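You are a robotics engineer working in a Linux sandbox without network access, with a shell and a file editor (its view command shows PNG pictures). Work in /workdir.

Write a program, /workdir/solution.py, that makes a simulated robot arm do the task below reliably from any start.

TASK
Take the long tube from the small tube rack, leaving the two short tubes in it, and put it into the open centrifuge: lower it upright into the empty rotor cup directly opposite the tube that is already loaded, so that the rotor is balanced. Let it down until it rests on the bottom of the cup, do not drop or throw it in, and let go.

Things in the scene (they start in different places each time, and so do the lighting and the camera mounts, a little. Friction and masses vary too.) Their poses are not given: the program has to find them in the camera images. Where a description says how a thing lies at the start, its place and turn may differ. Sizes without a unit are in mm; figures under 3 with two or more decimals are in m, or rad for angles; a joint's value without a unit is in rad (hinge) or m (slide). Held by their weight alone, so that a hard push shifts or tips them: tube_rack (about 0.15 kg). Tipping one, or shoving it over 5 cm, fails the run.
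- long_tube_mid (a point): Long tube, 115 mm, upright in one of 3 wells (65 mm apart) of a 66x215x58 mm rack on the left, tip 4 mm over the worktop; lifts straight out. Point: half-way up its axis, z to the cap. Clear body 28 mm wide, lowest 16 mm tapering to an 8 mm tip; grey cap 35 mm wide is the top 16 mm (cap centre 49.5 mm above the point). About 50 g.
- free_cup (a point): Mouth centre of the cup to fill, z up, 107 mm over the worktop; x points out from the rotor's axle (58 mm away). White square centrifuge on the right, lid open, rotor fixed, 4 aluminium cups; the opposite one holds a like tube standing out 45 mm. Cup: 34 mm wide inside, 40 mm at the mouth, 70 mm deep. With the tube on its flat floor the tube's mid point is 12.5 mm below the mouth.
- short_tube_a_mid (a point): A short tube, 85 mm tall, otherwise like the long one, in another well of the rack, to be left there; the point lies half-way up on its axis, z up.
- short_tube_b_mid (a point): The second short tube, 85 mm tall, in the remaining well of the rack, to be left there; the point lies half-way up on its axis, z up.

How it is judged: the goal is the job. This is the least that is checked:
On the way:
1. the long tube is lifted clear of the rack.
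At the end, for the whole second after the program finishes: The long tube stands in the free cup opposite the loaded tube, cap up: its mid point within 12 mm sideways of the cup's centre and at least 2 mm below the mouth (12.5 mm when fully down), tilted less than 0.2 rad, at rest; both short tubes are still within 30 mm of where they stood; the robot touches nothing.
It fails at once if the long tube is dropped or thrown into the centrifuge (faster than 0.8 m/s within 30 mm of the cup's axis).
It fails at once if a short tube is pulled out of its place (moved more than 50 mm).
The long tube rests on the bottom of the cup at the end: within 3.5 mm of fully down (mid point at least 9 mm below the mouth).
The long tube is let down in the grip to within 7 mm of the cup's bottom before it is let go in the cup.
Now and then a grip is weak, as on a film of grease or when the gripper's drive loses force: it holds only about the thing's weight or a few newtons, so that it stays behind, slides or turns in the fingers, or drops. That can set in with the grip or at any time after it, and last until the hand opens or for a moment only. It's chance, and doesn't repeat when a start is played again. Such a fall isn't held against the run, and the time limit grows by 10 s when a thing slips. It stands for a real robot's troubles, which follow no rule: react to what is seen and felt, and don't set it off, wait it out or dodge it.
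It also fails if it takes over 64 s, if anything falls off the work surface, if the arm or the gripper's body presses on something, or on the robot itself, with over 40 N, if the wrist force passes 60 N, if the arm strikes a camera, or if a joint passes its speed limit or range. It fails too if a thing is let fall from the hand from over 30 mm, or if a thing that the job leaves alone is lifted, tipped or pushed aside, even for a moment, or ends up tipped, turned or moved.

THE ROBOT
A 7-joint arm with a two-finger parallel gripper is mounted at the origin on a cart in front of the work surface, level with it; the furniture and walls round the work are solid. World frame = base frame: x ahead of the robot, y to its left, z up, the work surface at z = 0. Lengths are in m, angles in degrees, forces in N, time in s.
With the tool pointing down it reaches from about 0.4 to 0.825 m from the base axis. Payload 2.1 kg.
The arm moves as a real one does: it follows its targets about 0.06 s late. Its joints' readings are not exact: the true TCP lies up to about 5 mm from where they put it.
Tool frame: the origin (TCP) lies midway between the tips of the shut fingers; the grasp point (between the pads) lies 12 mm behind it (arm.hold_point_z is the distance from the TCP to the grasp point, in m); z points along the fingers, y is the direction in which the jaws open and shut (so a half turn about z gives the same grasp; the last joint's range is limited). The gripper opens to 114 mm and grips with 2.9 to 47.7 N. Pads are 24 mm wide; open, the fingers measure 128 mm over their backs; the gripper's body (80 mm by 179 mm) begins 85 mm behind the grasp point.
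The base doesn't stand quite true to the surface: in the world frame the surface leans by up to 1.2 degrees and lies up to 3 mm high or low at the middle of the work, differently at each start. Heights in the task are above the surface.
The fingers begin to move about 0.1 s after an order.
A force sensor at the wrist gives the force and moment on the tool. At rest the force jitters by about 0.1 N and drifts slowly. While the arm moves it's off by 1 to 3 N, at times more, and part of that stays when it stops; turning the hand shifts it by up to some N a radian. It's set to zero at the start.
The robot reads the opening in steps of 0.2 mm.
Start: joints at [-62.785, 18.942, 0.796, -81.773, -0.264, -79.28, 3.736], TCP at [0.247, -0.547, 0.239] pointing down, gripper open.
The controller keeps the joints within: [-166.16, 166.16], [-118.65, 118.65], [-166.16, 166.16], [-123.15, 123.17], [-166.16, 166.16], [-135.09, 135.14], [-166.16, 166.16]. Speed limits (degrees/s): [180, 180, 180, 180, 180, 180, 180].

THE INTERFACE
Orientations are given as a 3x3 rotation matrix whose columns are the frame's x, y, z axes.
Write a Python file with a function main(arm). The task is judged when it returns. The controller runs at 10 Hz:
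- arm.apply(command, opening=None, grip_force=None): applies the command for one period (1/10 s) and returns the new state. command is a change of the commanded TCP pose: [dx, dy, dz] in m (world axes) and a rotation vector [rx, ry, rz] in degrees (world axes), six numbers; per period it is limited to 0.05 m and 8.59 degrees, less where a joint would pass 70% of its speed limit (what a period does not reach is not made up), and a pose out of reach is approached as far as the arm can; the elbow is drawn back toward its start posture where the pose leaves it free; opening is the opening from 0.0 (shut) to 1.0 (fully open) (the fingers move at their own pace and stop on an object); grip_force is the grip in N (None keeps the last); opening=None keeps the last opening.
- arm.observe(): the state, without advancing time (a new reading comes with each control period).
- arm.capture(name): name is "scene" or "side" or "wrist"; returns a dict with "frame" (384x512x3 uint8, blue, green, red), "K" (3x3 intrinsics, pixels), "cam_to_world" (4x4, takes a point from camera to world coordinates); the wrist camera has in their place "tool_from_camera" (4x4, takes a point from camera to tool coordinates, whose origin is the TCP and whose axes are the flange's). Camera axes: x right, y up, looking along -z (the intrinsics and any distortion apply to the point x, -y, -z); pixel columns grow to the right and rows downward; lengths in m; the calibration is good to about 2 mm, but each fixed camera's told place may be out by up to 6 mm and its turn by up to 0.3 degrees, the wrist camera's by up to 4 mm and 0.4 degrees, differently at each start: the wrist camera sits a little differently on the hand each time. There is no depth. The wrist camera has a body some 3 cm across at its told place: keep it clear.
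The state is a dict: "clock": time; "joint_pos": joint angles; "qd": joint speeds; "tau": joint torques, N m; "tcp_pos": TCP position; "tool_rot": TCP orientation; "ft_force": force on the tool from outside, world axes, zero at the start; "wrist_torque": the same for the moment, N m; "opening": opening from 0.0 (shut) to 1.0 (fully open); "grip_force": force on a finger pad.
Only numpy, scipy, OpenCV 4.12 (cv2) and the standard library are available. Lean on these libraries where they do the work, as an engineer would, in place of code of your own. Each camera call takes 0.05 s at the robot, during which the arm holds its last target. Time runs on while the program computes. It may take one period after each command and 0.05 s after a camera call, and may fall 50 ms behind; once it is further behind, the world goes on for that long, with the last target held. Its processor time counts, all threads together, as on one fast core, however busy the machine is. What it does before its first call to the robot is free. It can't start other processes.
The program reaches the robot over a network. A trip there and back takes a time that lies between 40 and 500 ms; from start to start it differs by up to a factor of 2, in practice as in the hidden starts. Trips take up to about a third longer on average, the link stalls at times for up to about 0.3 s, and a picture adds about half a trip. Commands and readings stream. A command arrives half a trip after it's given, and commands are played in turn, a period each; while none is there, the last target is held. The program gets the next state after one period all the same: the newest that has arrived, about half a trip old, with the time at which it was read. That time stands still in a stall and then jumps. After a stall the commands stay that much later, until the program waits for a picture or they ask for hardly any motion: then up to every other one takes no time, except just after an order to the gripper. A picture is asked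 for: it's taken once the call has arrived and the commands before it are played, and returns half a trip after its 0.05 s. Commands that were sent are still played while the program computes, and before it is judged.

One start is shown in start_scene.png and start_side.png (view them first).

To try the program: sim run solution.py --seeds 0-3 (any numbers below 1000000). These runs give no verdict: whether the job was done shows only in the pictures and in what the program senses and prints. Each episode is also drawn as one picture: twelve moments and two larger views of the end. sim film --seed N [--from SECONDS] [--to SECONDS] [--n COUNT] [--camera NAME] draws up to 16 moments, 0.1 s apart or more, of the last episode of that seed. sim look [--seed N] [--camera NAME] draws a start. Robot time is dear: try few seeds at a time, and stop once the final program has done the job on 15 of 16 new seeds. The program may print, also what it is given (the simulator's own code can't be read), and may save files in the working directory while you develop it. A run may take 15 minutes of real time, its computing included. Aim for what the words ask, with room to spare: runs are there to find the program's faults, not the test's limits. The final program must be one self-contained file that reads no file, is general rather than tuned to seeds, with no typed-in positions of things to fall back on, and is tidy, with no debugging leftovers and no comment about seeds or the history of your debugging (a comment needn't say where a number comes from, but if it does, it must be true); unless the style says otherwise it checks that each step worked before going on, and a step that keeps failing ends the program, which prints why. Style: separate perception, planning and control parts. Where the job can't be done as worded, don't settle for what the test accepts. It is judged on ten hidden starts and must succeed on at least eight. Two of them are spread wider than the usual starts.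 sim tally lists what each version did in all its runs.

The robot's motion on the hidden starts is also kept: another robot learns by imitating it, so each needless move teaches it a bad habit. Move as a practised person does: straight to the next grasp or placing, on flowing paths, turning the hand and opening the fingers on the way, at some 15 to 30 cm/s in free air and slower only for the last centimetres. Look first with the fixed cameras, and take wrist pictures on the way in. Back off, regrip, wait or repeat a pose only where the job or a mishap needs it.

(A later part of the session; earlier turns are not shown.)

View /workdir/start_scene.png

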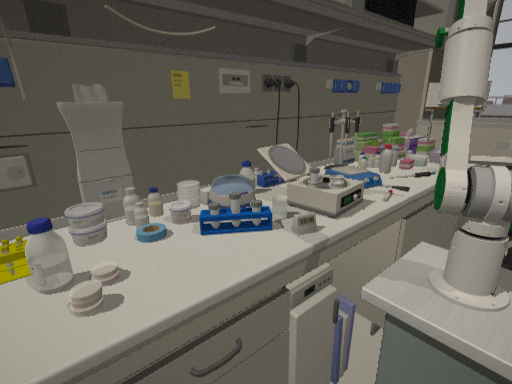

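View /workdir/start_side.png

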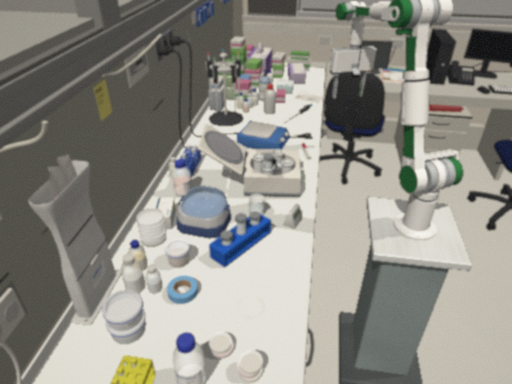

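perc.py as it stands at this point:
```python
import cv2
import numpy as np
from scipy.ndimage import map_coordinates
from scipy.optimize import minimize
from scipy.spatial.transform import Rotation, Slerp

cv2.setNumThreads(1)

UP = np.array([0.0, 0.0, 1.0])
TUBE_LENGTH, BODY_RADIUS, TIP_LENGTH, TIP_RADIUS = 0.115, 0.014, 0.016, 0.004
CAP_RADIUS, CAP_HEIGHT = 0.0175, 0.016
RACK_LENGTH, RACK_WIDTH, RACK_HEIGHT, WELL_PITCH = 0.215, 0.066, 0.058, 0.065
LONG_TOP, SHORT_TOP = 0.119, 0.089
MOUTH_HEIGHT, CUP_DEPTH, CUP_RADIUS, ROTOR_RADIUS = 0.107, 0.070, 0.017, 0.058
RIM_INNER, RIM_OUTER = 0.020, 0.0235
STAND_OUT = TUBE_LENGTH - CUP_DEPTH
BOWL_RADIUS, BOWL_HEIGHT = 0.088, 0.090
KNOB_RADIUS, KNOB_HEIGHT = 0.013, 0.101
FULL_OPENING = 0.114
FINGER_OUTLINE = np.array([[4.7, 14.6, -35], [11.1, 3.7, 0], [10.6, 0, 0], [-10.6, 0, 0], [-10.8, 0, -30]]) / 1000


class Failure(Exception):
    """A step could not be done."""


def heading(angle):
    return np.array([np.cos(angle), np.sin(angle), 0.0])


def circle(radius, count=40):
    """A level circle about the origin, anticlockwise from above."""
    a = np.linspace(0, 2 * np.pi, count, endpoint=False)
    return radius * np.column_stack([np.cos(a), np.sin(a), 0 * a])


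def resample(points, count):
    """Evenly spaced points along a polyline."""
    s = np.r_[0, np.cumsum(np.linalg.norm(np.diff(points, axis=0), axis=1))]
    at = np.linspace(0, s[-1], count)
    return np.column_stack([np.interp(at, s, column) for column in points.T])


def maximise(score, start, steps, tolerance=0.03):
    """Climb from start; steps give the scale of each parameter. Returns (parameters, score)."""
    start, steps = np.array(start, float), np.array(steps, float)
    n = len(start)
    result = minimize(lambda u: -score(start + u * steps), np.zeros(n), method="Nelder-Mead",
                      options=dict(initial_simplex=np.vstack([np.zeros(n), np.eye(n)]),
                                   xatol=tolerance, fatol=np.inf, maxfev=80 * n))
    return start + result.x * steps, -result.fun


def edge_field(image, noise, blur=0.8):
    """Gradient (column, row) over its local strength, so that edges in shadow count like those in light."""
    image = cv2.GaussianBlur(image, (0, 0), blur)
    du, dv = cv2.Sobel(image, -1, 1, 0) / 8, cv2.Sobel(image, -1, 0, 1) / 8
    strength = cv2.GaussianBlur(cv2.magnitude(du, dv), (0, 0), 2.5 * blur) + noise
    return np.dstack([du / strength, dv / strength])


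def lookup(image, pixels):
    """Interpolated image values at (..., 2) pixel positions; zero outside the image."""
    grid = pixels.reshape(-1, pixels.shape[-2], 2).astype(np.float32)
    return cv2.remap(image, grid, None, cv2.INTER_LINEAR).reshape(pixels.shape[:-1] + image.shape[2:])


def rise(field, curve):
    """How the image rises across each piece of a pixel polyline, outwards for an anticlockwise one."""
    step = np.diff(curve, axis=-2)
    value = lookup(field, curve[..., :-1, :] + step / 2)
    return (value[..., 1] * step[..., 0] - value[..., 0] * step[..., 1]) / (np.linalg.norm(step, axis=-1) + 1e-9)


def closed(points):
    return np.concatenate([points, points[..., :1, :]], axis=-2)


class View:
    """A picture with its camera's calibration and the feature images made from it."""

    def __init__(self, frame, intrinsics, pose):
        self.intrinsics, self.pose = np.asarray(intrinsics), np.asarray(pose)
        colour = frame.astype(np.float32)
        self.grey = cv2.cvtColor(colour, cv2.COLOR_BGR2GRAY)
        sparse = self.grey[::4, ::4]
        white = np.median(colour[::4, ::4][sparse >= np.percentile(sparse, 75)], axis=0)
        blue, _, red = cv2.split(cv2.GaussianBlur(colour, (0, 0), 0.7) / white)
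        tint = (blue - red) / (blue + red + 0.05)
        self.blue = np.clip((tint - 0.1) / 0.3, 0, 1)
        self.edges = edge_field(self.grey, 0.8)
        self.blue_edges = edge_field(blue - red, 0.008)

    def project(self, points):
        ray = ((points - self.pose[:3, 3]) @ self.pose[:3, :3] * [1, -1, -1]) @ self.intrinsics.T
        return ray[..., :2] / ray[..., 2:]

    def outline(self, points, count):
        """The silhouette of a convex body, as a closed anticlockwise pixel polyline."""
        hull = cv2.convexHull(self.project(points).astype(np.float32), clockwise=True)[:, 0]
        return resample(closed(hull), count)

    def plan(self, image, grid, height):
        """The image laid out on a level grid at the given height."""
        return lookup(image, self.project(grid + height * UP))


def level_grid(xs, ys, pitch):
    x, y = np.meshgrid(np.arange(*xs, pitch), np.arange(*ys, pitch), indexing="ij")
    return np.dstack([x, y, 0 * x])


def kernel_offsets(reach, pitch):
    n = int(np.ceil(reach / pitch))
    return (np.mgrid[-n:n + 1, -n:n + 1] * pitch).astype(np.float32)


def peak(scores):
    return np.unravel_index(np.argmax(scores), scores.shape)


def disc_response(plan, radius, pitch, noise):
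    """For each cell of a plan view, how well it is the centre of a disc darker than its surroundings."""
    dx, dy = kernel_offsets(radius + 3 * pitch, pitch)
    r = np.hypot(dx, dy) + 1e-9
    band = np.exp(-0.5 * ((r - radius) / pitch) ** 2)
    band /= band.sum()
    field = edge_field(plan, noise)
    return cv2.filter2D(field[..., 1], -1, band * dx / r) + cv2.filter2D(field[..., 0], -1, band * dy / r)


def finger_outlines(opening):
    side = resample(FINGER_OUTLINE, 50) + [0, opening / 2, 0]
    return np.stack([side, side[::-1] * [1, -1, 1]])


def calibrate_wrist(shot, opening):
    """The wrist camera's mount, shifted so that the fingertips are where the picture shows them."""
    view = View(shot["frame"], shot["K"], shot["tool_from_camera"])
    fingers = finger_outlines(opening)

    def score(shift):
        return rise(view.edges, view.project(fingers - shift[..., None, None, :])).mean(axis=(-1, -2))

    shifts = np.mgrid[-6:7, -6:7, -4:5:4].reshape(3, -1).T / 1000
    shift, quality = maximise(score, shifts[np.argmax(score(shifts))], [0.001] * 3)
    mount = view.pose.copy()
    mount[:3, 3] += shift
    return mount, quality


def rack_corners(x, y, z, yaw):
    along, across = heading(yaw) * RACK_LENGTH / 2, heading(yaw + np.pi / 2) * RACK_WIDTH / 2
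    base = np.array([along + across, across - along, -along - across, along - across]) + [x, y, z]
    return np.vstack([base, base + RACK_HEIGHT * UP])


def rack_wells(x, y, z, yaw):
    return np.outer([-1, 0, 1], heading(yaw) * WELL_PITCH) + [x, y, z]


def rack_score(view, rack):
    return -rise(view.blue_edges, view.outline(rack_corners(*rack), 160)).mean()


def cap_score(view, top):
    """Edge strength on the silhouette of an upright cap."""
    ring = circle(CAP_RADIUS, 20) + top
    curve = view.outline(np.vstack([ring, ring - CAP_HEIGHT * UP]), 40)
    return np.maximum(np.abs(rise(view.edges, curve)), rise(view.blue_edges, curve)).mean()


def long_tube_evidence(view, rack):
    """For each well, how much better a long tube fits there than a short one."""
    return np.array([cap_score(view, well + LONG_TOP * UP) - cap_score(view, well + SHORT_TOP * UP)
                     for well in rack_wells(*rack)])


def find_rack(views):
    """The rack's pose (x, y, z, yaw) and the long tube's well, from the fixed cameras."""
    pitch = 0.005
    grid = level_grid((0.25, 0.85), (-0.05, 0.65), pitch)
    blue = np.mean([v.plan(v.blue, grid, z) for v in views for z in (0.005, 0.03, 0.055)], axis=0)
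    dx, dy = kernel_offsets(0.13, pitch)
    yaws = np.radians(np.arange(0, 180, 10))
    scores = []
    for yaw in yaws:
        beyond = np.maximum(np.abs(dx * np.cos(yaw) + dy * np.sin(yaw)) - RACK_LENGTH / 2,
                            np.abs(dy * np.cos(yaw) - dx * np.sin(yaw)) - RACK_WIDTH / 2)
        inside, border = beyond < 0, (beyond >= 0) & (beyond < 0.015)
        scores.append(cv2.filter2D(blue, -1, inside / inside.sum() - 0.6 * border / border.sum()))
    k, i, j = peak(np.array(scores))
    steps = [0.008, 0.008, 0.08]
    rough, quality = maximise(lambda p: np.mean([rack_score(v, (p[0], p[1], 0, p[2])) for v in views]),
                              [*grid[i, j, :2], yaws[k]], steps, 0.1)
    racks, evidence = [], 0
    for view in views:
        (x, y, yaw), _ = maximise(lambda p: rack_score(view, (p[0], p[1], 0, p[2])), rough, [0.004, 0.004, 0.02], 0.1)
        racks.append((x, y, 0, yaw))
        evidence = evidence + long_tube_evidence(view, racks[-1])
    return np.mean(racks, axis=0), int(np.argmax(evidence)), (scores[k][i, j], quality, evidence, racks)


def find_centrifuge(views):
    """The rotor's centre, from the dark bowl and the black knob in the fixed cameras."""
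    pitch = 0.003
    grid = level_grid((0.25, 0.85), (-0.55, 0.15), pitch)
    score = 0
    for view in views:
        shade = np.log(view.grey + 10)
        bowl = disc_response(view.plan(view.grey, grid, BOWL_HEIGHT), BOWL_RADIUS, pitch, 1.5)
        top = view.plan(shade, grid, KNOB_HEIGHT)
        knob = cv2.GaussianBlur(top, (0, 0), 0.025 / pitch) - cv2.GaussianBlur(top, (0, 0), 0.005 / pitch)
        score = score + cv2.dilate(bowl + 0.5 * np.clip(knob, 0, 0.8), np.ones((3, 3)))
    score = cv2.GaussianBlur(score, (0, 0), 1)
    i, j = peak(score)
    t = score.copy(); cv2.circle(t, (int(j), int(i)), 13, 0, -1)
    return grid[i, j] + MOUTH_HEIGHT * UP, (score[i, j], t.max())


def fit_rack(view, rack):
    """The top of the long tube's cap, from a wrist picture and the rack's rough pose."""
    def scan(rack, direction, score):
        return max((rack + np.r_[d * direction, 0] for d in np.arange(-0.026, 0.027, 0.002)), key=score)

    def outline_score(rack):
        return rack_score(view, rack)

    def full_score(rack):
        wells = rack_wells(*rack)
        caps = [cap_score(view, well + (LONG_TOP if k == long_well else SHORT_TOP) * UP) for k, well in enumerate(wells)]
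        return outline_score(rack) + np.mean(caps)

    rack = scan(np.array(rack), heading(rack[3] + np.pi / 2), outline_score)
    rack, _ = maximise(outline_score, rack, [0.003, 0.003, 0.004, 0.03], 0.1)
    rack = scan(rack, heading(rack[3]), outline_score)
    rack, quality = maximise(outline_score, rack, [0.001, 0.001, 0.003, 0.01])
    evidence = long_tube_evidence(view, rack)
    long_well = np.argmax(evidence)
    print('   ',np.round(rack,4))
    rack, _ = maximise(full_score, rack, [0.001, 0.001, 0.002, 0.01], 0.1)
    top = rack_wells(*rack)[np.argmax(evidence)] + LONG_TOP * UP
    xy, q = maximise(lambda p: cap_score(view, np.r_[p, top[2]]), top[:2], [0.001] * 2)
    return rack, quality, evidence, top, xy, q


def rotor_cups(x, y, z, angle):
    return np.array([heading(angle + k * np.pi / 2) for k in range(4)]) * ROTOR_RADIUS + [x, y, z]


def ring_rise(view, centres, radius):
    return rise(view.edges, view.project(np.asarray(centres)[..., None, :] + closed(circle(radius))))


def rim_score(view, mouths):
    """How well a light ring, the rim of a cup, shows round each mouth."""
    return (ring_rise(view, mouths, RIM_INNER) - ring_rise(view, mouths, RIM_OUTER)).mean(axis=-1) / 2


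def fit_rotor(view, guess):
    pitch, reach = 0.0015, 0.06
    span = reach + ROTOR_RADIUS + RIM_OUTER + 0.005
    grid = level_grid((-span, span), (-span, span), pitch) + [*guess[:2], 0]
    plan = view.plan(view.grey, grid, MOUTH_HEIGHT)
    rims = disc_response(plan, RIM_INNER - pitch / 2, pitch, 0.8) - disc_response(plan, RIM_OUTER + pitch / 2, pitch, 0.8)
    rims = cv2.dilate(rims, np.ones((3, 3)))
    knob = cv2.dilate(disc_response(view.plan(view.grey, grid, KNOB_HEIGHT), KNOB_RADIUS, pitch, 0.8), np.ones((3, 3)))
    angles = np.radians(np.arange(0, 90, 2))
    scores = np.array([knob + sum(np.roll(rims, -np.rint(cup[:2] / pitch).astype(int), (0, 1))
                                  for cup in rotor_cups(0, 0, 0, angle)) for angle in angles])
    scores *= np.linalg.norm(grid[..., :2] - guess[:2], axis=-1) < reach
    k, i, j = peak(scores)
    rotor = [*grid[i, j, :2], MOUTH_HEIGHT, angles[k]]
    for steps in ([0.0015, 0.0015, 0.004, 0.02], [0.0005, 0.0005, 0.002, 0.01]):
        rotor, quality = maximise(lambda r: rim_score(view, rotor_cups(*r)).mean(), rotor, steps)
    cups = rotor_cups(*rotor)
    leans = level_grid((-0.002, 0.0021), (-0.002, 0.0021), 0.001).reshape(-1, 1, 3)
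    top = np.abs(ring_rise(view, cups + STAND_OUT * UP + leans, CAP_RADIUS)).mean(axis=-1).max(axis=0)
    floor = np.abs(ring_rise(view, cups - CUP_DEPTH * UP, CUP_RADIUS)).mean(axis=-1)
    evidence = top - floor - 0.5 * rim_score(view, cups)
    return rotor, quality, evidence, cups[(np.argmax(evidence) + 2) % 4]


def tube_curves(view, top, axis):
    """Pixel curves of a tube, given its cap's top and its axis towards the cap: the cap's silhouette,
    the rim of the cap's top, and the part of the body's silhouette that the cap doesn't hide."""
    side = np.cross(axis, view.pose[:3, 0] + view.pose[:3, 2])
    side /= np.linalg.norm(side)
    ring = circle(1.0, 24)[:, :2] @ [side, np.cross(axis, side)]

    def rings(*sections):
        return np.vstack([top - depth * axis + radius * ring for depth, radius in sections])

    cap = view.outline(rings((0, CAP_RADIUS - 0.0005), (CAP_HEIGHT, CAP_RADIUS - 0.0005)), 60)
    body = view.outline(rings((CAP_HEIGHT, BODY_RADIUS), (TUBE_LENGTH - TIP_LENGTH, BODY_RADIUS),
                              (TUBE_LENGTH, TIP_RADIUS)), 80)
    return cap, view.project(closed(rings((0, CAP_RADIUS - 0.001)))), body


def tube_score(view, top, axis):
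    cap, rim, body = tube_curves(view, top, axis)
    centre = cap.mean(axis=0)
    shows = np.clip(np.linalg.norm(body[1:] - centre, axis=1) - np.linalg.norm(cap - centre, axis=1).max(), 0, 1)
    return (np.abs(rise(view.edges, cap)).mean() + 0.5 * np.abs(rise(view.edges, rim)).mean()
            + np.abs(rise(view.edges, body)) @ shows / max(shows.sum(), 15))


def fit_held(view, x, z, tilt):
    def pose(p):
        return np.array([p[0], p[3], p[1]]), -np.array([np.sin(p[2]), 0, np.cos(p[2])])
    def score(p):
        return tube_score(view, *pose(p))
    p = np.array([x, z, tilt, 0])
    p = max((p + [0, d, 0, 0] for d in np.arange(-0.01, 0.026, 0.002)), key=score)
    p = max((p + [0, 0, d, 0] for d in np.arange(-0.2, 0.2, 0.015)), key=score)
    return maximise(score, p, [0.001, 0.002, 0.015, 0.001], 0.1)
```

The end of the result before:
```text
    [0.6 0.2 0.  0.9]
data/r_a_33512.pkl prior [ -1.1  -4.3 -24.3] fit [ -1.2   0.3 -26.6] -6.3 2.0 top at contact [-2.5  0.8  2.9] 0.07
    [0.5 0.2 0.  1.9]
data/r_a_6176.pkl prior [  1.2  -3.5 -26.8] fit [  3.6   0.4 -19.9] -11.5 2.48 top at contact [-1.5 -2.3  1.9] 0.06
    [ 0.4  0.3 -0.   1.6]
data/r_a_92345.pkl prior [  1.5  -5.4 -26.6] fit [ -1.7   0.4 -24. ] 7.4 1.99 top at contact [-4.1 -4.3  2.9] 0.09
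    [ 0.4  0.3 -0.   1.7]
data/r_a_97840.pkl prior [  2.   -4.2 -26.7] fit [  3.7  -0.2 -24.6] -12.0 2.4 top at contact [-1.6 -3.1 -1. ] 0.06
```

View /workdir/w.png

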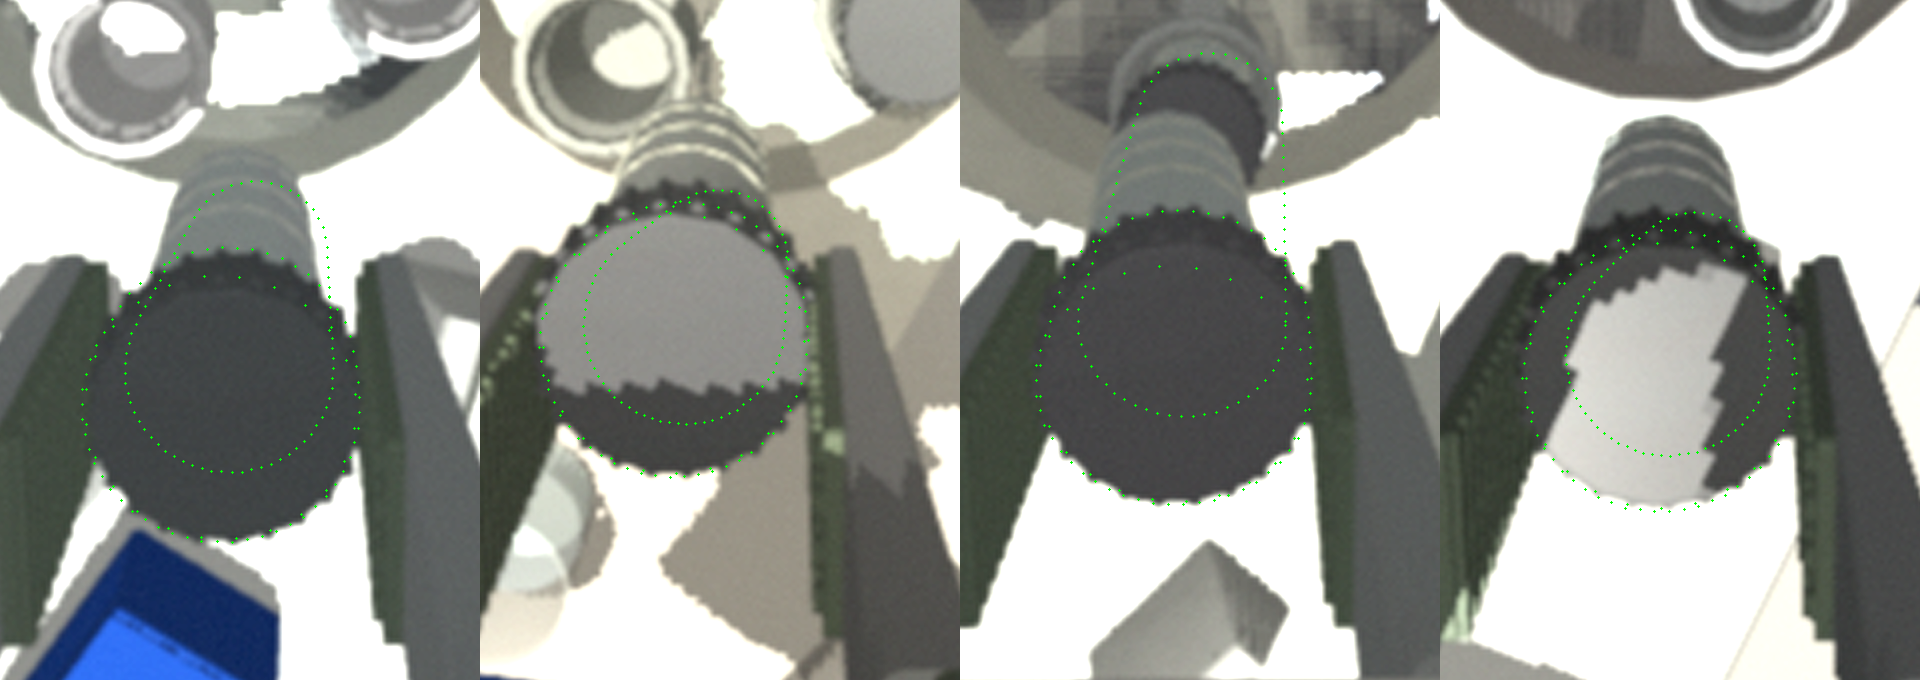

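```bash
cd /workdir; cat > solution.py <<'E'
"""Move the long tube from the rack into the centrifuge cup opposite the loaded tube.

Perception fits outlines of known size to the pictures, planning turns the results into hand
poses and smooth paths, control plays them under force and grip guards, and the job ties it together.
Lengths are in m, angles in rad, forces in N.
"""
from typing import NamedTuple

import cv2
import numpy as np
from scipy.optimize import minimize
from scipy.spatial.transform import Rotation, Slerp

cv2.setNumThreads(1)

UP = np.array([0.0, 0.0, 1.0])

TUBE_LENGTH, BODY_RADIUS, TIP_LENGTH, TIP_RADIUS = 0.115, 0.014, 0.016, 0.004
CAP_RADIUS, CAP_HEIGHT = 0.0175, 0.016
RACK_LENGTH, RACK_WIDTH, RACK_HEIGHT, WELL_PITCH = 0.215, 0.066, 0.058, 0.065
LONG_TOP, SHORT_TOP = 0.119, 0.089  # cap tops over the worktop, in the rack
MOUTH_HEIGHT, CUP_DEPTH, CUP_RADIUS, ROTOR_RADIUS = 0.107, 0.070, 0.017, 0.058
STAND_OUT = TUBE_LENGTH - CUP_DEPTH
RIM_INNER, RIM_OUTER = 0.020, 0.0235
BOWL_RADIUS, BOWL_HEIGHT = 0.088, 0.090
KNOB_RADIUS, KNOB_HEIGHT = 0.013, 0.101
FULL_OPENING = 0.114
# One fingertip's silhouette for the wrist camera, in the tool frame with the jaws shut.
FINGER_OUTLINE = np.array([[4.7, 14.6, -35], [11.1, 3.7, 0], [10.6, 0, 0], [-10.6, 0, 0], [-10.8, 0, -30]]) / 1000


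class Failure(Exception):
    """A step could not be done."""


class Pose(NamedTuple):
    position: np.ndarray
    rotation: Rotation

    def shifted(self, offset):
        return Pose(self.position + offset, self.rotation)


class Tube(NamedTuple):
    """The centre of a tube's cap top, and its unit axis from the tip towards the cap."""
    top: np.ndarray
    axis: np.ndarray

    def seen_from(self, hand):
        back = hand.rotation.inv()
        return Tube(back.apply(self.top - hand.position), back.apply(self.axis))


def heading(angle):
    return np.array([np.cos(angle), np.sin(angle), 0.0])


def unit(vector):
    return vector / np.linalg.norm(vector)


# ---------------------------------------------------------------- Perception: image tools

def circle(radius, count=40):
    """A level circle about the origin, anticlockwise from above."""
    a = np.linspace(0, 2 * np.pi, count, endpoint=False)
    return radius * np.column_stack([np.cos(a), np.sin(a), 0 * a])


def closed(points):
    return np.concatenate([points, points[..., :1, :]], axis=-2)


def resample(points, count):
    """Evenly spaced points along a polyline."""
    s = np.r_[0, np.cumsum(np.linalg.norm(np.diff(points, axis=0), axis=1))]
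    at = np.linspace(0, s[-1], count)
    return np.column_stack([np.interp(at, s, column) for column in points.T])


def level_grid(xs, ys, pitch):
    x, y = np.meshgrid(np.arange(*xs, pitch), np.arange(*ys, pitch), indexing="ij")
    return np.dstack([x, y, 0 * x])


def kernel_offsets(reach, pitch):
    n = int(np.ceil(reach / pitch))
    return (np.mgrid[-n:n + 1, -n:n + 1] * pitch).astype(np.float32)


def peak(scores):
    return np.unravel_index(np.argmax(scores), scores.shape)


def maximise(score, start, steps, tolerance=0.1):
    """Climb from start; steps give the scale of each parameter. Returns (parameters, score)."""
    start, steps = np.array(start, float), np.array(steps, float)
    n = len(start)
    result = minimize(lambda u: -score(start + u * steps), np.zeros(n), method="Nelder-Mead",
                      options=dict(initial_simplex=np.vstack([np.zeros(n), np.eye(n)]),
                                   xatol=tolerance, fatol=np.inf, maxfev=60 * n))
    return start + result.x * steps, -result.fun


def edge_field(image, noise, blur=0.8):
    """Gradient (column, row) over its local strength, so that edges in shadow count like those in light."""
    image = cv2.GaussianBlur(image, (0, 0), blur)
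    du, dv = cv2.Sobel(image, -1, 1, 0) / 8, cv2.Sobel(image, -1, 0, 1) / 8
    strength = cv2.GaussianBlur(cv2.magnitude(du, dv), (0, 0), 2.5 * blur) + noise
    return np.dstack([du / strength, dv / strength])


def lookup(image, pixels):
    """Interpolated image values at (..., 2) pixel positions; zero outside the image."""
    grid = pixels.reshape(-1, pixels.shape[-2], 2).astype(np.float32)
    return cv2.remap(image, grid, None, cv2.INTER_LINEAR).reshape(pixels.shape[:-1] + image.shape[2:])


def rise(field, curve):
    """How the image rises across each piece of a pixel polyline, outwards for an anticlockwise one."""
    step = np.diff(curve, axis=-2)
    value = lookup(field, curve[..., :-1, :] + step / 2)
    return (value[..., 1] * step[..., 0] - value[..., 0] * step[..., 1]) / (np.linalg.norm(step, axis=-1) + 1e-9)


def disc_response(plan, radius, pitch, noise=0.8):
    """For each cell of a plan view, how well it is the centre of a disc darker than its surroundings."""
    dx, dy = kernel_offsets(radius + 3 * pitch, pitch)
    r = np.hypot(dx, dy) + 1e-9
    band = np.exp(-0.5 * ((r - radius) / pitch) ** 2)
    band /= band.sum()
    field = edge_field(plan, noise)
    return cv2.filter2D(field[..., 1], -1, band * dx / r) + cv2.filter2D(field[..., 0], -1, band * dy / r)


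def widen(scores):
    """Let each cell take its best neighbour's score."""
    return cv2.dilate(scores, np.ones((3, 3)))


class View:
    """A picture with its camera's calibration and the feature images made from it."""

    def __init__(self, frame, intrinsics, pose):
        self.intrinsics, self.pose = np.asarray(intrinsics), np.asarray(pose)
        colour = frame.astype(np.float32)
        self.grey = cv2.cvtColor(colour, cv2.COLOR_BGR2GRAY)
        sparse = self.grey[::4, ::4]
        white = np.median(colour[::4, ::4][sparse >= np.percentile(sparse, 75)], axis=0)
        blue, _, red = cv2.split(cv2.GaussianBlur(colour, (0, 0), 0.7) / white)
        self.blue = np.clip(((blue - red) / (blue + red + 0.05) - 0.1) / 0.3, 0, 1)
        self.edges = edge_field(self.grey, 0.8)
        self.blue_edges = edge_field(blue - red, 0.008)

    def project(self, points):
        ray = ((points - self.pose[:3, 3]) @ self.pose[:3, :3] * [1, -1, -1]) @ self.intrinsics.T
        return ray[..., :2] / ray[..., 2:]

    def outline(self, points, count):
        """The silhouette of a convex body, as a closed anticlockwise pixel polyline."""
        hull = cv2.convexHull(self.project(points).astype(np.float32), clockwise=True)[:, 0]
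        return resample(closed(hull), count)

    def plan(self, image, grid, height):
        """The image laid out on a level grid at the given height."""
        return lookup(image, self.project(grid + height * UP))

    def ring_rise(self, centres, radius):
        """How the picture brightens outwards along level circles."""
        return rise(self.edges, self.project(np.asarray(centres)[..., None, :] + closed(circle(radius))))


# ---------------------------------------------------------------- Perception: the hand

def calibrate_wrist(shot, gap):
    """The wrist camera's mount, shifted so that the fingertips are where the picture shows them."""
    view = View(shot["frame"], shot["K"], shot["tool_from_camera"])
    side = resample(FINGER_OUTLINE, 50) + [0, gap / 2, 0]
    fingers = np.stack([side, side[::-1] * [1, -1, 1]])

    def score(shift):
        return rise(view.edges, view.project(fingers - shift[..., None, None, :])).mean(axis=(-1, -2))

    shifts = np.mgrid[-6:7, -6:7, -4:5:4].reshape(3, -1).T / 1000
    shift, quality = maximise(score, shifts[np.argmax(score(shifts))], [0.001] * 3)
    mount = view.pose.copy()
    if quality > 0.6:
        mount[:3, 3] += shift
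    return mount


# ---------------------------------------------------------------- Perception: the rack
# A rack's pose is (x, y, z, yaw) of the centre of its underside.

def rack_wells(rack):
    return np.outer([-1, 0, 1], heading(rack[3]) * WELL_PITCH) + rack[:3]


def rack_score(view, rack):
    along, across = heading(rack[3]) * RACK_LENGTH / 2, heading(rack[3] + np.pi / 2) * RACK_WIDTH / 2
    base = np.array([along + across, across - along, -along - across, along - across]) + rack[:3]
    return -rise(view.blue_edges, view.outline(np.vstack([base, base + RACK_HEIGHT * UP]), 160)).mean()


def cap_score(view, top):
    """Edge strength on the silhouette of an upright cap."""
    ring = circle(CAP_RADIUS, 20) + top
    curve = view.outline(np.vstack([ring, ring - CAP_HEIGHT * UP]), 40)
    return np.maximum(np.abs(rise(view.edges, curve)), rise(view.blue_edges, curve)).mean()


def long_tube_evidence(view, rack):
    """For each well, how much better a long tube fits there than a short one."""
    return np.array([cap_score(view, well + LONG_TOP * UP) - cap_score(view, well + SHORT_TOP * UP)
                     for well in rack_wells(rack)])


def align_rack(view, rack, height_step):
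    """Move a rough rack pose onto the rack's blue outline. Returns (pose, score)."""
    def score(pose):
        return rack_score(view, pose)

    for turn in (np.pi / 2, 0):
        slides = np.outer(np.arange(-0.026, 0.027, 0.002), [*heading(rack[3] + turn), 0])
        rack, quality = maximise(score, max(rack + slides, key=score), [0.002, 0.002, height_step, 0.03], 0.2)
    return rack, quality


def find_rack(views):
    """The rack's pose and the index of the long tube's well, from the fixed cameras."""
    pitch = 0.005
    grid = level_grid((0.25, 0.85), (-0.05, 0.65), pitch)
    blue = np.mean([view.plan(view.blue, grid, z) for view in views for z in (0.005, 0.03, 0.055)], axis=0)
    dx, dy = kernel_offsets(0.13, pitch)
    yaws = np.radians(np.arange(0, 180, 7.5))
    scores = []
    for yaw in yaws:
        beyond = np.maximum(np.abs(dx * np.cos(yaw) + dy * np.sin(yaw)) - RACK_LENGTH / 2,
                            np.abs(dy * np.cos(yaw) - dx * np.sin(yaw)) - RACK_WIDTH / 2)
        inside, border = beyond < 0, (beyond >= 0) & (beyond < 0.015)
        scores.append(cv2.filter2D(blue, -1, inside / inside.sum() - 0.6 * border / border.sum()))
    k, i, j = peak(np.array(scores))
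    racks, qualities = zip(*(align_rack(view, np.r_[grid[i, j], yaws[k]], 0) for view in views))
    dbg("find_rack", racks, qualities, [long_tube_evidence(view, rack) for view, rack in zip(views, racks)])
    if max(qualities) < 0.4:
        raise Failure("the fixed cameras show no tube rack")
    evidence = sum(long_tube_evidence(view, rack) for view, rack in zip(views, racks))
    return np.average(racks, axis=0, weights=np.square(qualities)), int(np.argmax(evidence))


def fit_racked_tube(view, rack, well):
    """The rack's refined pose and the long tube in the given well (None if it isn't there), from the wrist."""
    rack, quality = align_rack(view, rack, 0.003)
    if quality < 0.5:
        raise Failure("the wrist camera doesn't find the rack")
    heights = np.where(np.arange(3) == well, LONG_TOP, SHORT_TOP)[:, None] * UP

    def with_caps(pose):
        return rack_score(view, pose) + np.mean([cap_score(view, top) for top in rack_wells(pose) + heights])

    rack, _ = maximise(with_caps, rack, [0.0015, 0.0015, 0.003, 0.01])
    expected = rack_wells(rack)[well] + LONG_TOP * UP
    leans = level_grid((-0.004, 0.005), (-0.004, 0.005), 0.002).reshape(-1, 3)
    top = max(expected + leans, key=lambda point: cap_score(view, point))
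    top, q = maximise(lambda point: cap_score(view, point), top, [0.001, 0.001, 0])
    short = cap_score(view, rack_wells(rack)[well] + SHORT_TOP * UP)
    dbg("racked", rack, quality, (top - expected) * 1000, q, short)
    return rack, Tube(top, UP) if q > max(0.9, short) else None


# ---------------------------------------------------------------- Perception: the centrifuge
# A rotor's pose is (x, y, z, angle) of the centre of its four cup mouths.

def rotor_cups(rotor):
    return np.array([heading(rotor[3] + k * np.pi / 2) for k in range(4)]) * ROTOR_RADIUS + rotor[:3]


def rim_score(view, mouths):
    """How well a light ring, the rim of a cup, shows round each mouth."""
    return (view.ring_rise(mouths, RIM_INNER) - view.ring_rise(mouths, RIM_OUTER)).mean(axis=-1) / 2


def find_centrifuge(views):
    """The rotor's rough centre, from the dark bowl and the black knob in the fixed cameras."""
    pitch = 0.003
    grid = level_grid((0.25, 0.85), (-0.55, 0.15), pitch)
    score = 0
    for view in views:
        bowl = disc_response(view.plan(view.grey, grid, BOWL_HEIGHT), BOWL_RADIUS, pitch, 1.5)
        shade = view.plan(np.log(view.grey + 10), grid, KNOB_HEIGHT)
        knob = cv2.GaussianBlur(shade, (0, 0), 0.025 / pitch) - cv2.GaussianBlur(shade, (0, 0), 0.005 / pitch)
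        score = score + widen(bowl + 0.5 * np.clip(knob, 0, 0.8))
    score = cv2.GaussianBlur(score, (0, 0), 1)
    dbg("centrifuge", grid[peak(score)], score.max(), (score * (np.linalg.norm(grid - grid[peak(score)], axis=-1) > 0.05)).max())
    if score.max() < 0.8:
        raise Failure("the fixed cameras show no open centrifuge")
    return grid[peak(score)] + MOUTH_HEIGHT * UP


def fit_rotor(view, centre):
    """The mouths of the four cups, from a wrist picture and the rotor's rough centre."""
    pitch, reach = 0.0015, 0.06
    span = reach + ROTOR_RADIUS + RIM_OUTER + 0.005
    grid = level_grid((-span, span), (-span, span), pitch) + [*centre[:2], 0]
    plan = view.plan(view.grey, grid, MOUTH_HEIGHT)
    rims = widen(disc_response(plan, RIM_INNER - pitch / 2, pitch) - disc_response(plan, RIM_OUTER + pitch / 2, pitch))
    knob = widen(disc_response(view.plan(view.grey, grid, KNOB_HEIGHT), KNOB_RADIUS, pitch))
    angles = np.radians(np.arange(0, 90, 2))
    scores = np.array([knob + sum(np.roll(rims, -np.rint(cup[:2] / pitch).astype(int), (0, 1))
                                  for cup in rotor_cups([0, 0, 0, angle])) for angle in angles])
    k, i, j = peak(scores * (np.linalg.norm(grid[..., :2] - centre[:2], axis=-1) < reach))
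    rotor = [*grid[i, j, :2], MOUTH_HEIGHT, angles[k]]
    for steps in ([0.0015, 0.0015, 0.004, 0.02], [0.0005, 0.0005, 0.002, 0.01]):
        rotor, quality = maximise(lambda pose: rim_score(view, rotor_cups(pose)).mean(), rotor, steps)
    dbg("rotor", rotor, quality)
    return rotor_cups(rotor) if quality > 0.45 else None


def load_evidence(view, mouths):
    """For each cup, how much better a cap standing out of it fits than a bare rim and floor."""
    leans = level_grid((-0.002, 0.0025), (-0.002, 0.0025), 0.001).reshape(-1, 1, 3)
    cap = np.abs(view.ring_rise(mouths + STAND_OUT * UP + leans, CAP_RADIUS)).mean(axis=-1).max(axis=0)
    floor = np.abs(view.ring_rise(mouths - CUP_DEPTH * UP, CUP_RADIUS)).mean(axis=-1)
    return cap - floor - 0.5 * rim_score(view, mouths)


# ---------------------------------------------------------------- Perception: the tube

def tube_rings(tube, *sections):
    """Points on circles round a tube's axis, each given as (distance from the top, radius)."""
    side = unit(np.cross(tube.axis, np.eye(3)[np.argmin(np.abs(tube.axis))]))
    ring = circle(1.0, 24)[:, :2] @ [side, np.cross(tube.axis, side)]
    return np.vstack([tube.top - depth * tube.axis + radius * ring for depth, radius in sections])


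def cap_outline(view, tube):
    return view.outline(tube_rings(tube, (0, CAP_RADIUS - 0.0004), (CAP_HEIGHT, CAP_RADIUS - 0.0004)), 60)


def body_outline(view, tube):
    sections = (CAP_HEIGHT, BODY_RADIUS), (TUBE_LENGTH - TIP_LENGTH, BODY_RADIUS), (TUBE_LENGTH, TIP_RADIUS)
    return view.outline(tube_rings(tube, *sections), 100)


def fit_held_tube(view, expected):
    """The held tube in the tool frame, from a view in that frame: it may have slid or turned in the fingers."""
    across = unit(np.cross([0, 1, 0], expected.axis))

    def moved(shift, turn=(0, 0)):
        return Tube(expected.top + shift, unit(expected.axis + turn[0] * across + [0, turn[1], 0]))

    def cap_fit(shift):
        tube = moved(shift)
        rim = view.project(closed(tube_rings(tube, (0, CAP_RADIUS - 0.001))))
        edges = np.abs(rise(view.edges, cap_outline(view, tube))).mean() + 0.5 * np.abs(rise(view.edges, rim)).mean()
        return edges - np.sum((shift / [0.008, 0.005, 0.04]) ** 2)

    slides = [np.array([x, 0, z]) for x in (-0.002, 0, 0.002) for z in np.arange(-0.012, 0.026, 0.002)]
    shift, cap_quality = maximise(cap_fit, max(slides, key=cap_fit), [0.001, 0.001, 0.002])
    hidden = np.zeros_like(view.grey)
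    cv2.fillConvexPoly(hidden, np.rint(cap_outline(view, moved(shift))).astype(np.int32), 1)
    edges = view.edges * (1 - cv2.dilate(hidden, np.ones((7, 7))))[..., None]

    def body_fit(turn):
        curve = body_outline(view, moved(shift, turn))
        shows = np.count_nonzero(lookup(hidden, curve) < 0.5)
        outward = rise(edges, curve)
        return np.maximum(outward, -0.6 * outward).sum() / (shows + 15) - np.sum((np.array(turn) / 0.25) ** 2)

    turns = [(a, b) for a in np.arange(-0.14, 0.15, 0.02) for b in np.arange(-0.075, 0.08, 0.015)]
    turn, body_quality = maximise(body_fit, max(turns, key=body_fit), [0.01, 0.01])
    dbg("held", expected.top * 1000, shift * 1000, cap_quality, np.degrees(turn), body_quality)
    return moved(shift, turn)


# ---------------------------------------------------------------- Planning

PERIOD = 0.1
FAST, BRISK, SLOW, CREEP = 0.28, 0.16, 0.07, 0.006  # m/s
TURN_RATE = 0.9  # rad/s
MIN_REACH = 0.45
GRIP_DEPTH = 0.026  # the fingertips go this far below the cap's top
CLEARANCE = 0.02  # of a carried tube's tip over the loaded tube


class Leg(NamedTuple):
    goal: Pose
    speed: float


def hand_down(yaw):
    """The hand pointing down, with its camera side towards yaw."""
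    return Rotation.from_matrix(np.column_stack([heading(yaw), heading(yaw - np.pi / 2), -UP]))


def camera_side(rotation):
    return rotation.apply([1, 0, 0])


def rotation_for_rack(rotation, rack):
    """The least turn of the hand that keeps the fingers well off the neighbouring tubes."""
    x, y, _ = camera_side(rotation)
    yaw = np.arctan2(y, x)
    misalignment = (rack[3] - yaw + np.pi / 2) % np.pi - np.pi / 2
    return hand_down(yaw + misalignment - np.clip(misalignment, -0.6, 0.6))


def travel(start, goal, height):
    """Legs to a distant pose, not lower than height half-way and bowed away from the base if need be."""
    if np.linalg.norm(goal.position - start.position) < 0.25:
        return [Leg(goal, FAST)]
    middle = (start.position + goal.position) / 2
    middle[:2] *= max(1, MIN_REACH / np.linalg.norm(middle[:2]))
    middle[2] = max(middle[2], height)
    half_turned = Slerp([0, 1], Rotation.concatenate([start.rotation, goal.rotation]))(0.5)
    return [Leg(Pose(middle, half_turned), FAST), Leg(goal, FAST)]


def rack_viewpoint(rack, well, rotation):
    return Pose(rack_wells(rack)[well] + (LONG_TOP + 0.08) * UP - 0.005 * camera_side(rotation), rotation)


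def rotor_viewpoint(centre, rotation):
    """Just short of the rotor, where the camera sees all its cups past the held tube."""
    return Pose(centre + 0.17 * UP - 0.07 * camera_side(rotation), rotation)


def seated_pose(mouth, held, rotation):
    """The hand's pose, turned least from rotation, with the held tube upright on the cup's floor."""
    righting, _ = Rotation.align_vectors(UP, rotation.apply(held.axis))
    rotation = righting * rotation
    return Pose(mouth + STAND_OUT * UP - rotation.apply(held.top), rotation)


def trajectory(start, legs, ease):
    """Poses, one per period, along the legs, with ends and corners eased over the given number of periods."""
    poses = [start] + [leg.goal for leg in legs]
    points = np.array([pose.position for pose in poses])
    rotations = Rotation.concatenate([pose.rotation for pose in poses])
    moving = np.linalg.norm(np.diff(points, axis=0), axis=1) / [leg.speed for leg in legs]
    turning = (rotations[1:] * rotations[:-1].inv()).magnitude() / TURN_RATE
    times = np.r_[0, np.cumsum(np.maximum(moving, turning) + 1e-6)]
    ticks = np.linspace(0, times[-1], int(np.ceil(times[-1] / PERIOD)) + 1)
    turned = Slerp(times, rotations)(ticks)
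    places = np.column_stack([np.interp(ticks, times, column) for column in points.T])
    window = np.hanning(ease + 2)[1:-1]
    path = []
    for last in range(1, len(ticks) + ease - 1):
        span = np.clip(np.arange(last - ease + 1, last + 1), 0, len(ticks) - 1)
        path.append(Pose(np.average(places[span], axis=0, weights=window), turned[span].mean(window)))
    return path


# ---------------------------------------------------------------- Control

OPEN_GAP = 0.058
GRIP_FORCE = 12.0
BUMP_FORCE = 6.0
TOUCH_FORCE = 1.5


class Robot:
    """Streams poses to the arm and keeps its target and latest state."""

    def __init__(self, arm):
        self.arm = arm
        self.state = arm.apply(np.zeros(6))
        self.mount = calibrate_wrist(arm.capture("wrist"), self.gap)
        self.first_views = self.look_fixed()
        self.target = self.pose

    @property
    def pose(self):
        return Pose(np.array(self.state["tcp_pos"]), Rotation.from_matrix(self.state["tool_rot"]))

    @property
    def gap(self):
        return self.state["opening"] * FULL_OPENING

    @property
    def force(self):
        return np.array(self.state["ft_force"])

    def holding(self):
        return 2 * BODY_RADIUS - 0.003 < self.gap < 2 * CAP_RADIUS + 0.005

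    def bump_guard(self, limit=BUMP_FORCE):
        """A test for the force having changed by more than limit since now."""
        rest = self.force
        return lambda: np.linalg.norm(self.force - rest) > limit

    def step(self, pose, gap=None, grip=None):
        turn = (pose.rotation * self.target.rotation.inv()).as_rotvec(degrees=True)
        opening = None if gap is None else gap / FULL_OPENING
        self.state = self.arm.apply(np.r_[pose.position - self.target.position, turn], opening, grip)
        self.target = pose

    def wait(self, done, periods):
        """Hold still until done() or for the given number of periods; tells whether done() came true."""
        for _ in range(periods):
            self.step(self.target)
            if done():
                return True
        return False

    def move(self, legs, gap=None, abort=lambda: False, ease=7):
        """Follow the legs, and stop short if abort() comes true; tells whether the end was reached."""
        for pose in trajectory(self.target, legs, ease):
            self.step(pose, gap)
            gap = None
            if abort():
                return False
        return True

    def recoil(self):
        """Take back the commands that were still on their way when a contact was felt."""
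        self.step(self.pose.shifted(0.001 * UP))

    def close(self):
        self.step(self.target, 0.0, GRIP_FORCE)
        self.wait(lambda: self.state["grip_force"] > GRIP_FORCE / 2 or self.gap < BODY_RADIUS, 15)
        return self.holding()

    def open(self):
        self.step(self.target, OPEN_GAP)
        if not self.wait(lambda: self.gap > 2 * CAP_RADIUS + 0.003, 20):
            raise Failure("the gripper doesn't open")

    def look_fixed(self):
        shots = [self.arm.capture(name) for name in ("scene", "side")]
        self.state = self.arm.observe()
        return [View(shot["frame"], shot["K"], shot["cam_to_world"]) for shot in shots]

    def look(self):
        """A wrist picture, placed in the world."""
        self.step(self.target)
        shot = self.arm.capture("wrist")
        self.state = self.arm.observe()
        tool = np.eye(4)
        tool[:3, :3], tool[:3, 3] = self.state["tool_rot"], self.state["tcp_pos"]
        return View(shot["frame"], shot["K"], tool @ self.mount)

    def in_tool_frame(self, view):
        view = copy.copy(view)
        view.pose = self.mount
        return view


# ---------------------------------------------------------------- The job

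def dbg(*a):
    print(*[np.round(x, 4).tolist() if not isinstance(x, str) else x for x in a])


def main(arm):
    robot = Robot(arm)
    rack, well = find_rack(robot.first_views)
    centre = find_centrifuge(robot.first_views)
    rotation = rotation_for_rack(robot.target.rotation, rack)
    for attempt in range(3):
        robot.move(travel(robot.target, rack_viewpoint(rack, well, rotation), 0.24), gap=OPEN_GAP, ease=9)
        rack, tube = fit_racked_tube(robot.look(), rack, well)
        if tube is None:
            robot.look_fixed()
            return print("LOST")
        grasp = Pose(tube.top - GRIP_DEPTH * UP, rotation)
        robot.move([Leg(grasp.shifted(0.06 * UP), BRISK), Leg(grasp.shifted(0.015 * UP), BRISK), Leg(grasp, SLOW)], ease=5)
        robot.close()
        held = tube.seen_from(robot.pose)
        dbg("grasped", held.top * 1000, robot.gap)
        held.top[1] = 0
        lifted = grasp.shifted(0.17 * UP)
        if robot.move([Leg(grasp.shifted(0.02 * UP), 0.1), Leg(lifted, 0.22)] + travel(lifted, rotor_viewpoint(centre, rotation), 0),
                      abort=lambda: not robot.holding()):
            break
        dbg("SLIPPED", robot.pose.position - grasp.position, robot.state["clock"])
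        robot.look()
    view = robot.look()
    mouths = fit_rotor(view, centre)
    held = fit_held_tube(robot.in_tool_frame(view), held)
    evidence = load_evidence(view, mouths)
    dbg("load", evidence)
    seat = seated_pose(mouths[(np.argmax(evidence) + 2) % 4], held, rotation)
    bumped = robot.bump_guard()
    ok = robot.move([Leg(seat.shifted((TUBE_LENGTH + CLEARANCE) * UP), 0.22), Leg(seat.shifted((CUP_DEPTH + 0.012) * UP), 0.12),
                     Leg(seat.shifted(0.02 * UP), SLOW), Leg(seat.shifted(0.005 * UP), SLOW / 2)], abort=lambda: bumped() or not robot.holding())
    if not ok:
        robot.recoil()
        print("ABORT", robot.gap, robot.force, robot.pose.position - seat.position)
        robot.look()
        return
    rest = robot.force[2]
    touched = not robot.move([Leg(seat.shifted(-0.01 * UP), CREEP)], abort=lambda: robot.force[2] - rest > TOUCH_FORCE, ease=1)
    dbg("touch", int(touched), (robot.pose.position - seat.position) * 1000, robot.force)
    robot.step(Pose(np.r_[robot.target.position[:2], robot.pose.position[2]], seat.rotation))
    robot.open()
    robot.move([Leg(seat.shifted(0.08 * UP), BRISK)], ease=5)
    view = robot.look()
    dbg("final", load_evidence(view, mouths))
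E
sed -i 's/^from typing/import copy\nfrom typing/' solution.py
cat > go.sh <<'E'
#!/bin/bash
# usage: go.sh tag seeds [extra]
cat solution.py $3 > dev.py; sed "s/TAG/$1/" harness.py >> dev.py; sim run dev.py --seeds $2 | grep -v "drawn\|printed:"
E
chmod +x go.sh; ./go.sh b 4-9
```

```text
seed 4: ran (19.98 s, 0.68 s of it while the program computed)
  peaks (forces smoothed over 0.04 s; joint_speed as a share of its limit): {'wrist_N': 5.26, 'joint_speed': 0.31}
    find_rack [[0.5129, 0.3578, 0.0, 1.4603], [0.5099, 0.3583, 0.0, 1.4735]] [1.1664, 1.0944] [[-0.6656, -0.8691, 0.3963], [-0.9087, -0.3443, 0.2524]]
    centrifuge [0.511, -0.181, 0.0] 2.297300100326538 0.9154999852180481
    racked [0.5118, 0.3609, -0.0003, 1.4671] 1.3594 [0.4782, -0.6382, 0.0] 1.3642 0.7561
    grasped [1.3914, -3.6861, -24.5268] 0.0347
    rotor [0.5053, -0.1768, 0.109, 0.9723] 1.1844
    held [1.3914, 0.0, -24.5268] [-0.4403, 0.5303, -0.5386] 1.509 [-0.7433, 1.4339] 0.5491
    load [-0.8188, -0.7629, 0.1884, -0.974]
    touch 1 [-2.2639, -0.4684, 0.2991] [0.1234, 0.2095, 1.2073]
    final [0.3128, -0.7589, 0.5086, -0.4431]
    saved data/r_b_82899.pkl
seed 5: ran (20.25 s, 0.65 s of it while the program computed)
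  peaks (forces smoothed over 0.04 s; joint_speed as a share of its limit): {'wrist_N': 8.98, 'joint_speed': 0.21}
    find_rack [[0.4397, 0.2874, 0.0, 1.4536], [0.4295, 0.2842, 0.0, 1.4965]] [1.2138, 1.1901] [[-0.7967, 0.5283, -0.9585], [-0.4454, 0.0861, -0.722]]
    centrifuge [0.514, -0.247, 0.0] 2.365600109100342 0.8766999840736389
    racked [0.433, 0.2855, 0.0023, 1.4789] 1.2869 [0.1261, -0.6073, 0.0] 1.3503 0.9326
    grasped [-1.7304, -5.4284, -24.8667] 0.0351
    rotor [0.5171, -0.2631, 0.0971, 0.3033] 1.1779
    held [-1.7304, 0.0, -24.8667] [-1.5588, -0.1383, 0.7286] 1.6481 [-1.0528, 2.9593] 0.7575
    load [0.3129, -0.9601, -0.7225, -1.0465]
    touch 1 [-2.7955, -3.3682, 1.6453] [1.6043, 1.3097, 3.4292]
    final [0.8098, -0.0117, 0.304, -0.6162]
    saved data/r_b_44942.pkl
seed 6: ran (20.2 s, 0.64 s of it while the program computed)
  peaks (forces smoothed over 0.04 s; joint_speed as a share of its limit): {'wrist_N': 9.52, 'joint_speed': 0.24}
    find_rack [[0.4898, 0.2138, 0.0, 1.7748], [0.4766, 0.2154, 0.0, 1.7808]] [1.2067, 1.2635] [[-0.3397, -0.2104, 0.3443], [-0.3857, -0.1056, 0.0628]]
    centrifuge [0.532, -0.238, 0.0] 2.397700071334839 0.8339999914169312
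    racked [0.4788, 0.2173, -0.0004, 1.7954] 1.3141 [0.6273, -1.0521, 0.0] 1.2884 0.7536
    grasped [-0.9484, -3.2468, -24.9694] 0.0347
    rotor [0.5281, -0.2362, 0.1056, 1.261] 1.0883
    held [-0.9484, 0.0, -24.9694] [-0.9826, 0.6784, -2.9175] 1.6242 [-1.6129, 2.1736] 0.6338
    load [0.3075, -0.7735, -0.9535, -0.8882]
    touch 1 [-1.2239, -2.3088, 1.0681] [-0.2902, -0.0852, 1.4824]
    final [-0.1029, -0.4877, 0.1572, -0.3901]
    saved data/r_b_78536.pkl
seed 7: ran (19.44 s, 0.73 s of it while the program computed)
  peaks (forces smoothed over 0.04 s; joint_speed as a share of its limit): {'wrist_N': 11.53, 'joint_speed': 0.26}
    find_rack [[0.5257, 0.2365, 0.0, 0.8409], [0.5312, 0.233, 0.0, 0.8931]] [1.1781, 1.0802] [[-0.5763, -0.0875, -0.6658], [-0.5932, 0.3831, -0.9408]]
    centrifuge [0.487, -0.25, 0.0] 1.7283999919891357 0.8952999711036682
    racked [0.5304, 0.2361, 0.0024, 0.9055] 1.2096 [-0.2105, -1.0121, 0.0] 1.2664 0.7837
    grasped [-2.9927, -4.8888, -26.8687] 0.0349
    rotor [0.4919, -0.2628, 0.0989, 0.743] 1.24
    held [-2.9927, 0.0, -26.8687] [-0.2943, 0.4426, 0.8177] 1.4615 [-0.9619, -0.2408] 0.8459
    load [-0.9865, -0.6217, 0.065, -0.9722]
    touch 1 [-3.3247, -1.858, 3.2381] [3.9539, -0.7839, 4.364]
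    final [-0.3411, -0.6996, 0.2597, -0.3592]
    saved data/r_b_76953.pkl
seed 8: ran (18.47 s, 0.47 s of it while the program computed)
  peaks (forces smoothed over 0.04 s; joint_speed as a share of its limit): {'wrist_N': 8.94, 'joint_speed': 0.26}
    find_rack [[0.4386, 0.2176, 0.0, 1.5436], [0.428, 0.2059, 0.0, 1.5604]] [1.1886, 1.2357] [[-0.5284, 0.364, -0.936], [-0.4669, 0.1108, -0.3659]]
    centrifuge [0.571, -0.145, 0.0] 1.8342000246047974 0.6995000243186951
    racked [0.4334, 0.218, -0.0001, 1.553] 1.3178 [0.6689, -0.059, 0.0] 1.3293 0.9235
    grasped [2.1165, -3.6359, -26.7244] 0.0347
    rotor [0.5702, -0.1365, 0.1032, 0.7904] 1.1499
    held [2.1165, 0.0, -26.7244] [-0.562, -0.1006, 0.7264] 1.7141 [-2.1547, 1.5409] 0.6494
    load [-0.9144, 0.1114, -0.7917, -0.921]
    touch 1 [-1.9775, -0.929, 1.7786] [0.5238, 1.0286, 1.0298]
    final [-0.5504, -0.6441, -0.4194, 0.2174]
    saved data/r_b_50105.pkl
seed 9: ran (19.18 s, 0.25 s of it while the program computed)
  peaks (forces smoothed over 0.04 s; joint_speed as a share of its limit): {'wrist_N': 7.25, 'joint_speed': 0.2}
    find_rack [[0.5193, 0.2601, 0.0, 1.8121], [0.526, 0.2708, 0.0, 1.8034]] [1.2334, 1.1932] [[-0.3684, 0.1483, -0.8938], [-0.2763, -0.014, -0.4963]]
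    centrifuge [0.472, -0.235, 0.0] 2.1916000843048096 0.913100004196167
    racked [0.5261, 0.2566, -0.0023, 1.8142] 1.4439 [1.2336, 0.2846, 0.0] 1.251 0.9599
    grasped [2.6281, -3.2454, -25.1046] 0.0349
    rotor [0.476, -0.2431, 0.1077, 1.4551] 1.1944
    held [2.6281, 0.0, -25.1046] [-0.6738, 0.4832, 1.2626] 1.6851 [-0.2613, 1.7178] 0.6466
    load [-0.8397, -0.8289, -1.0553, 0.3045]
    touch 1 [-1.4327, -2.0257, 1.1717] [-0.0232, -0.145, 0.5721]
    final [0.2213, 0.5079, -0.1416, 0.6287]
    saved data/r_b_16376.pkl
6 run
```

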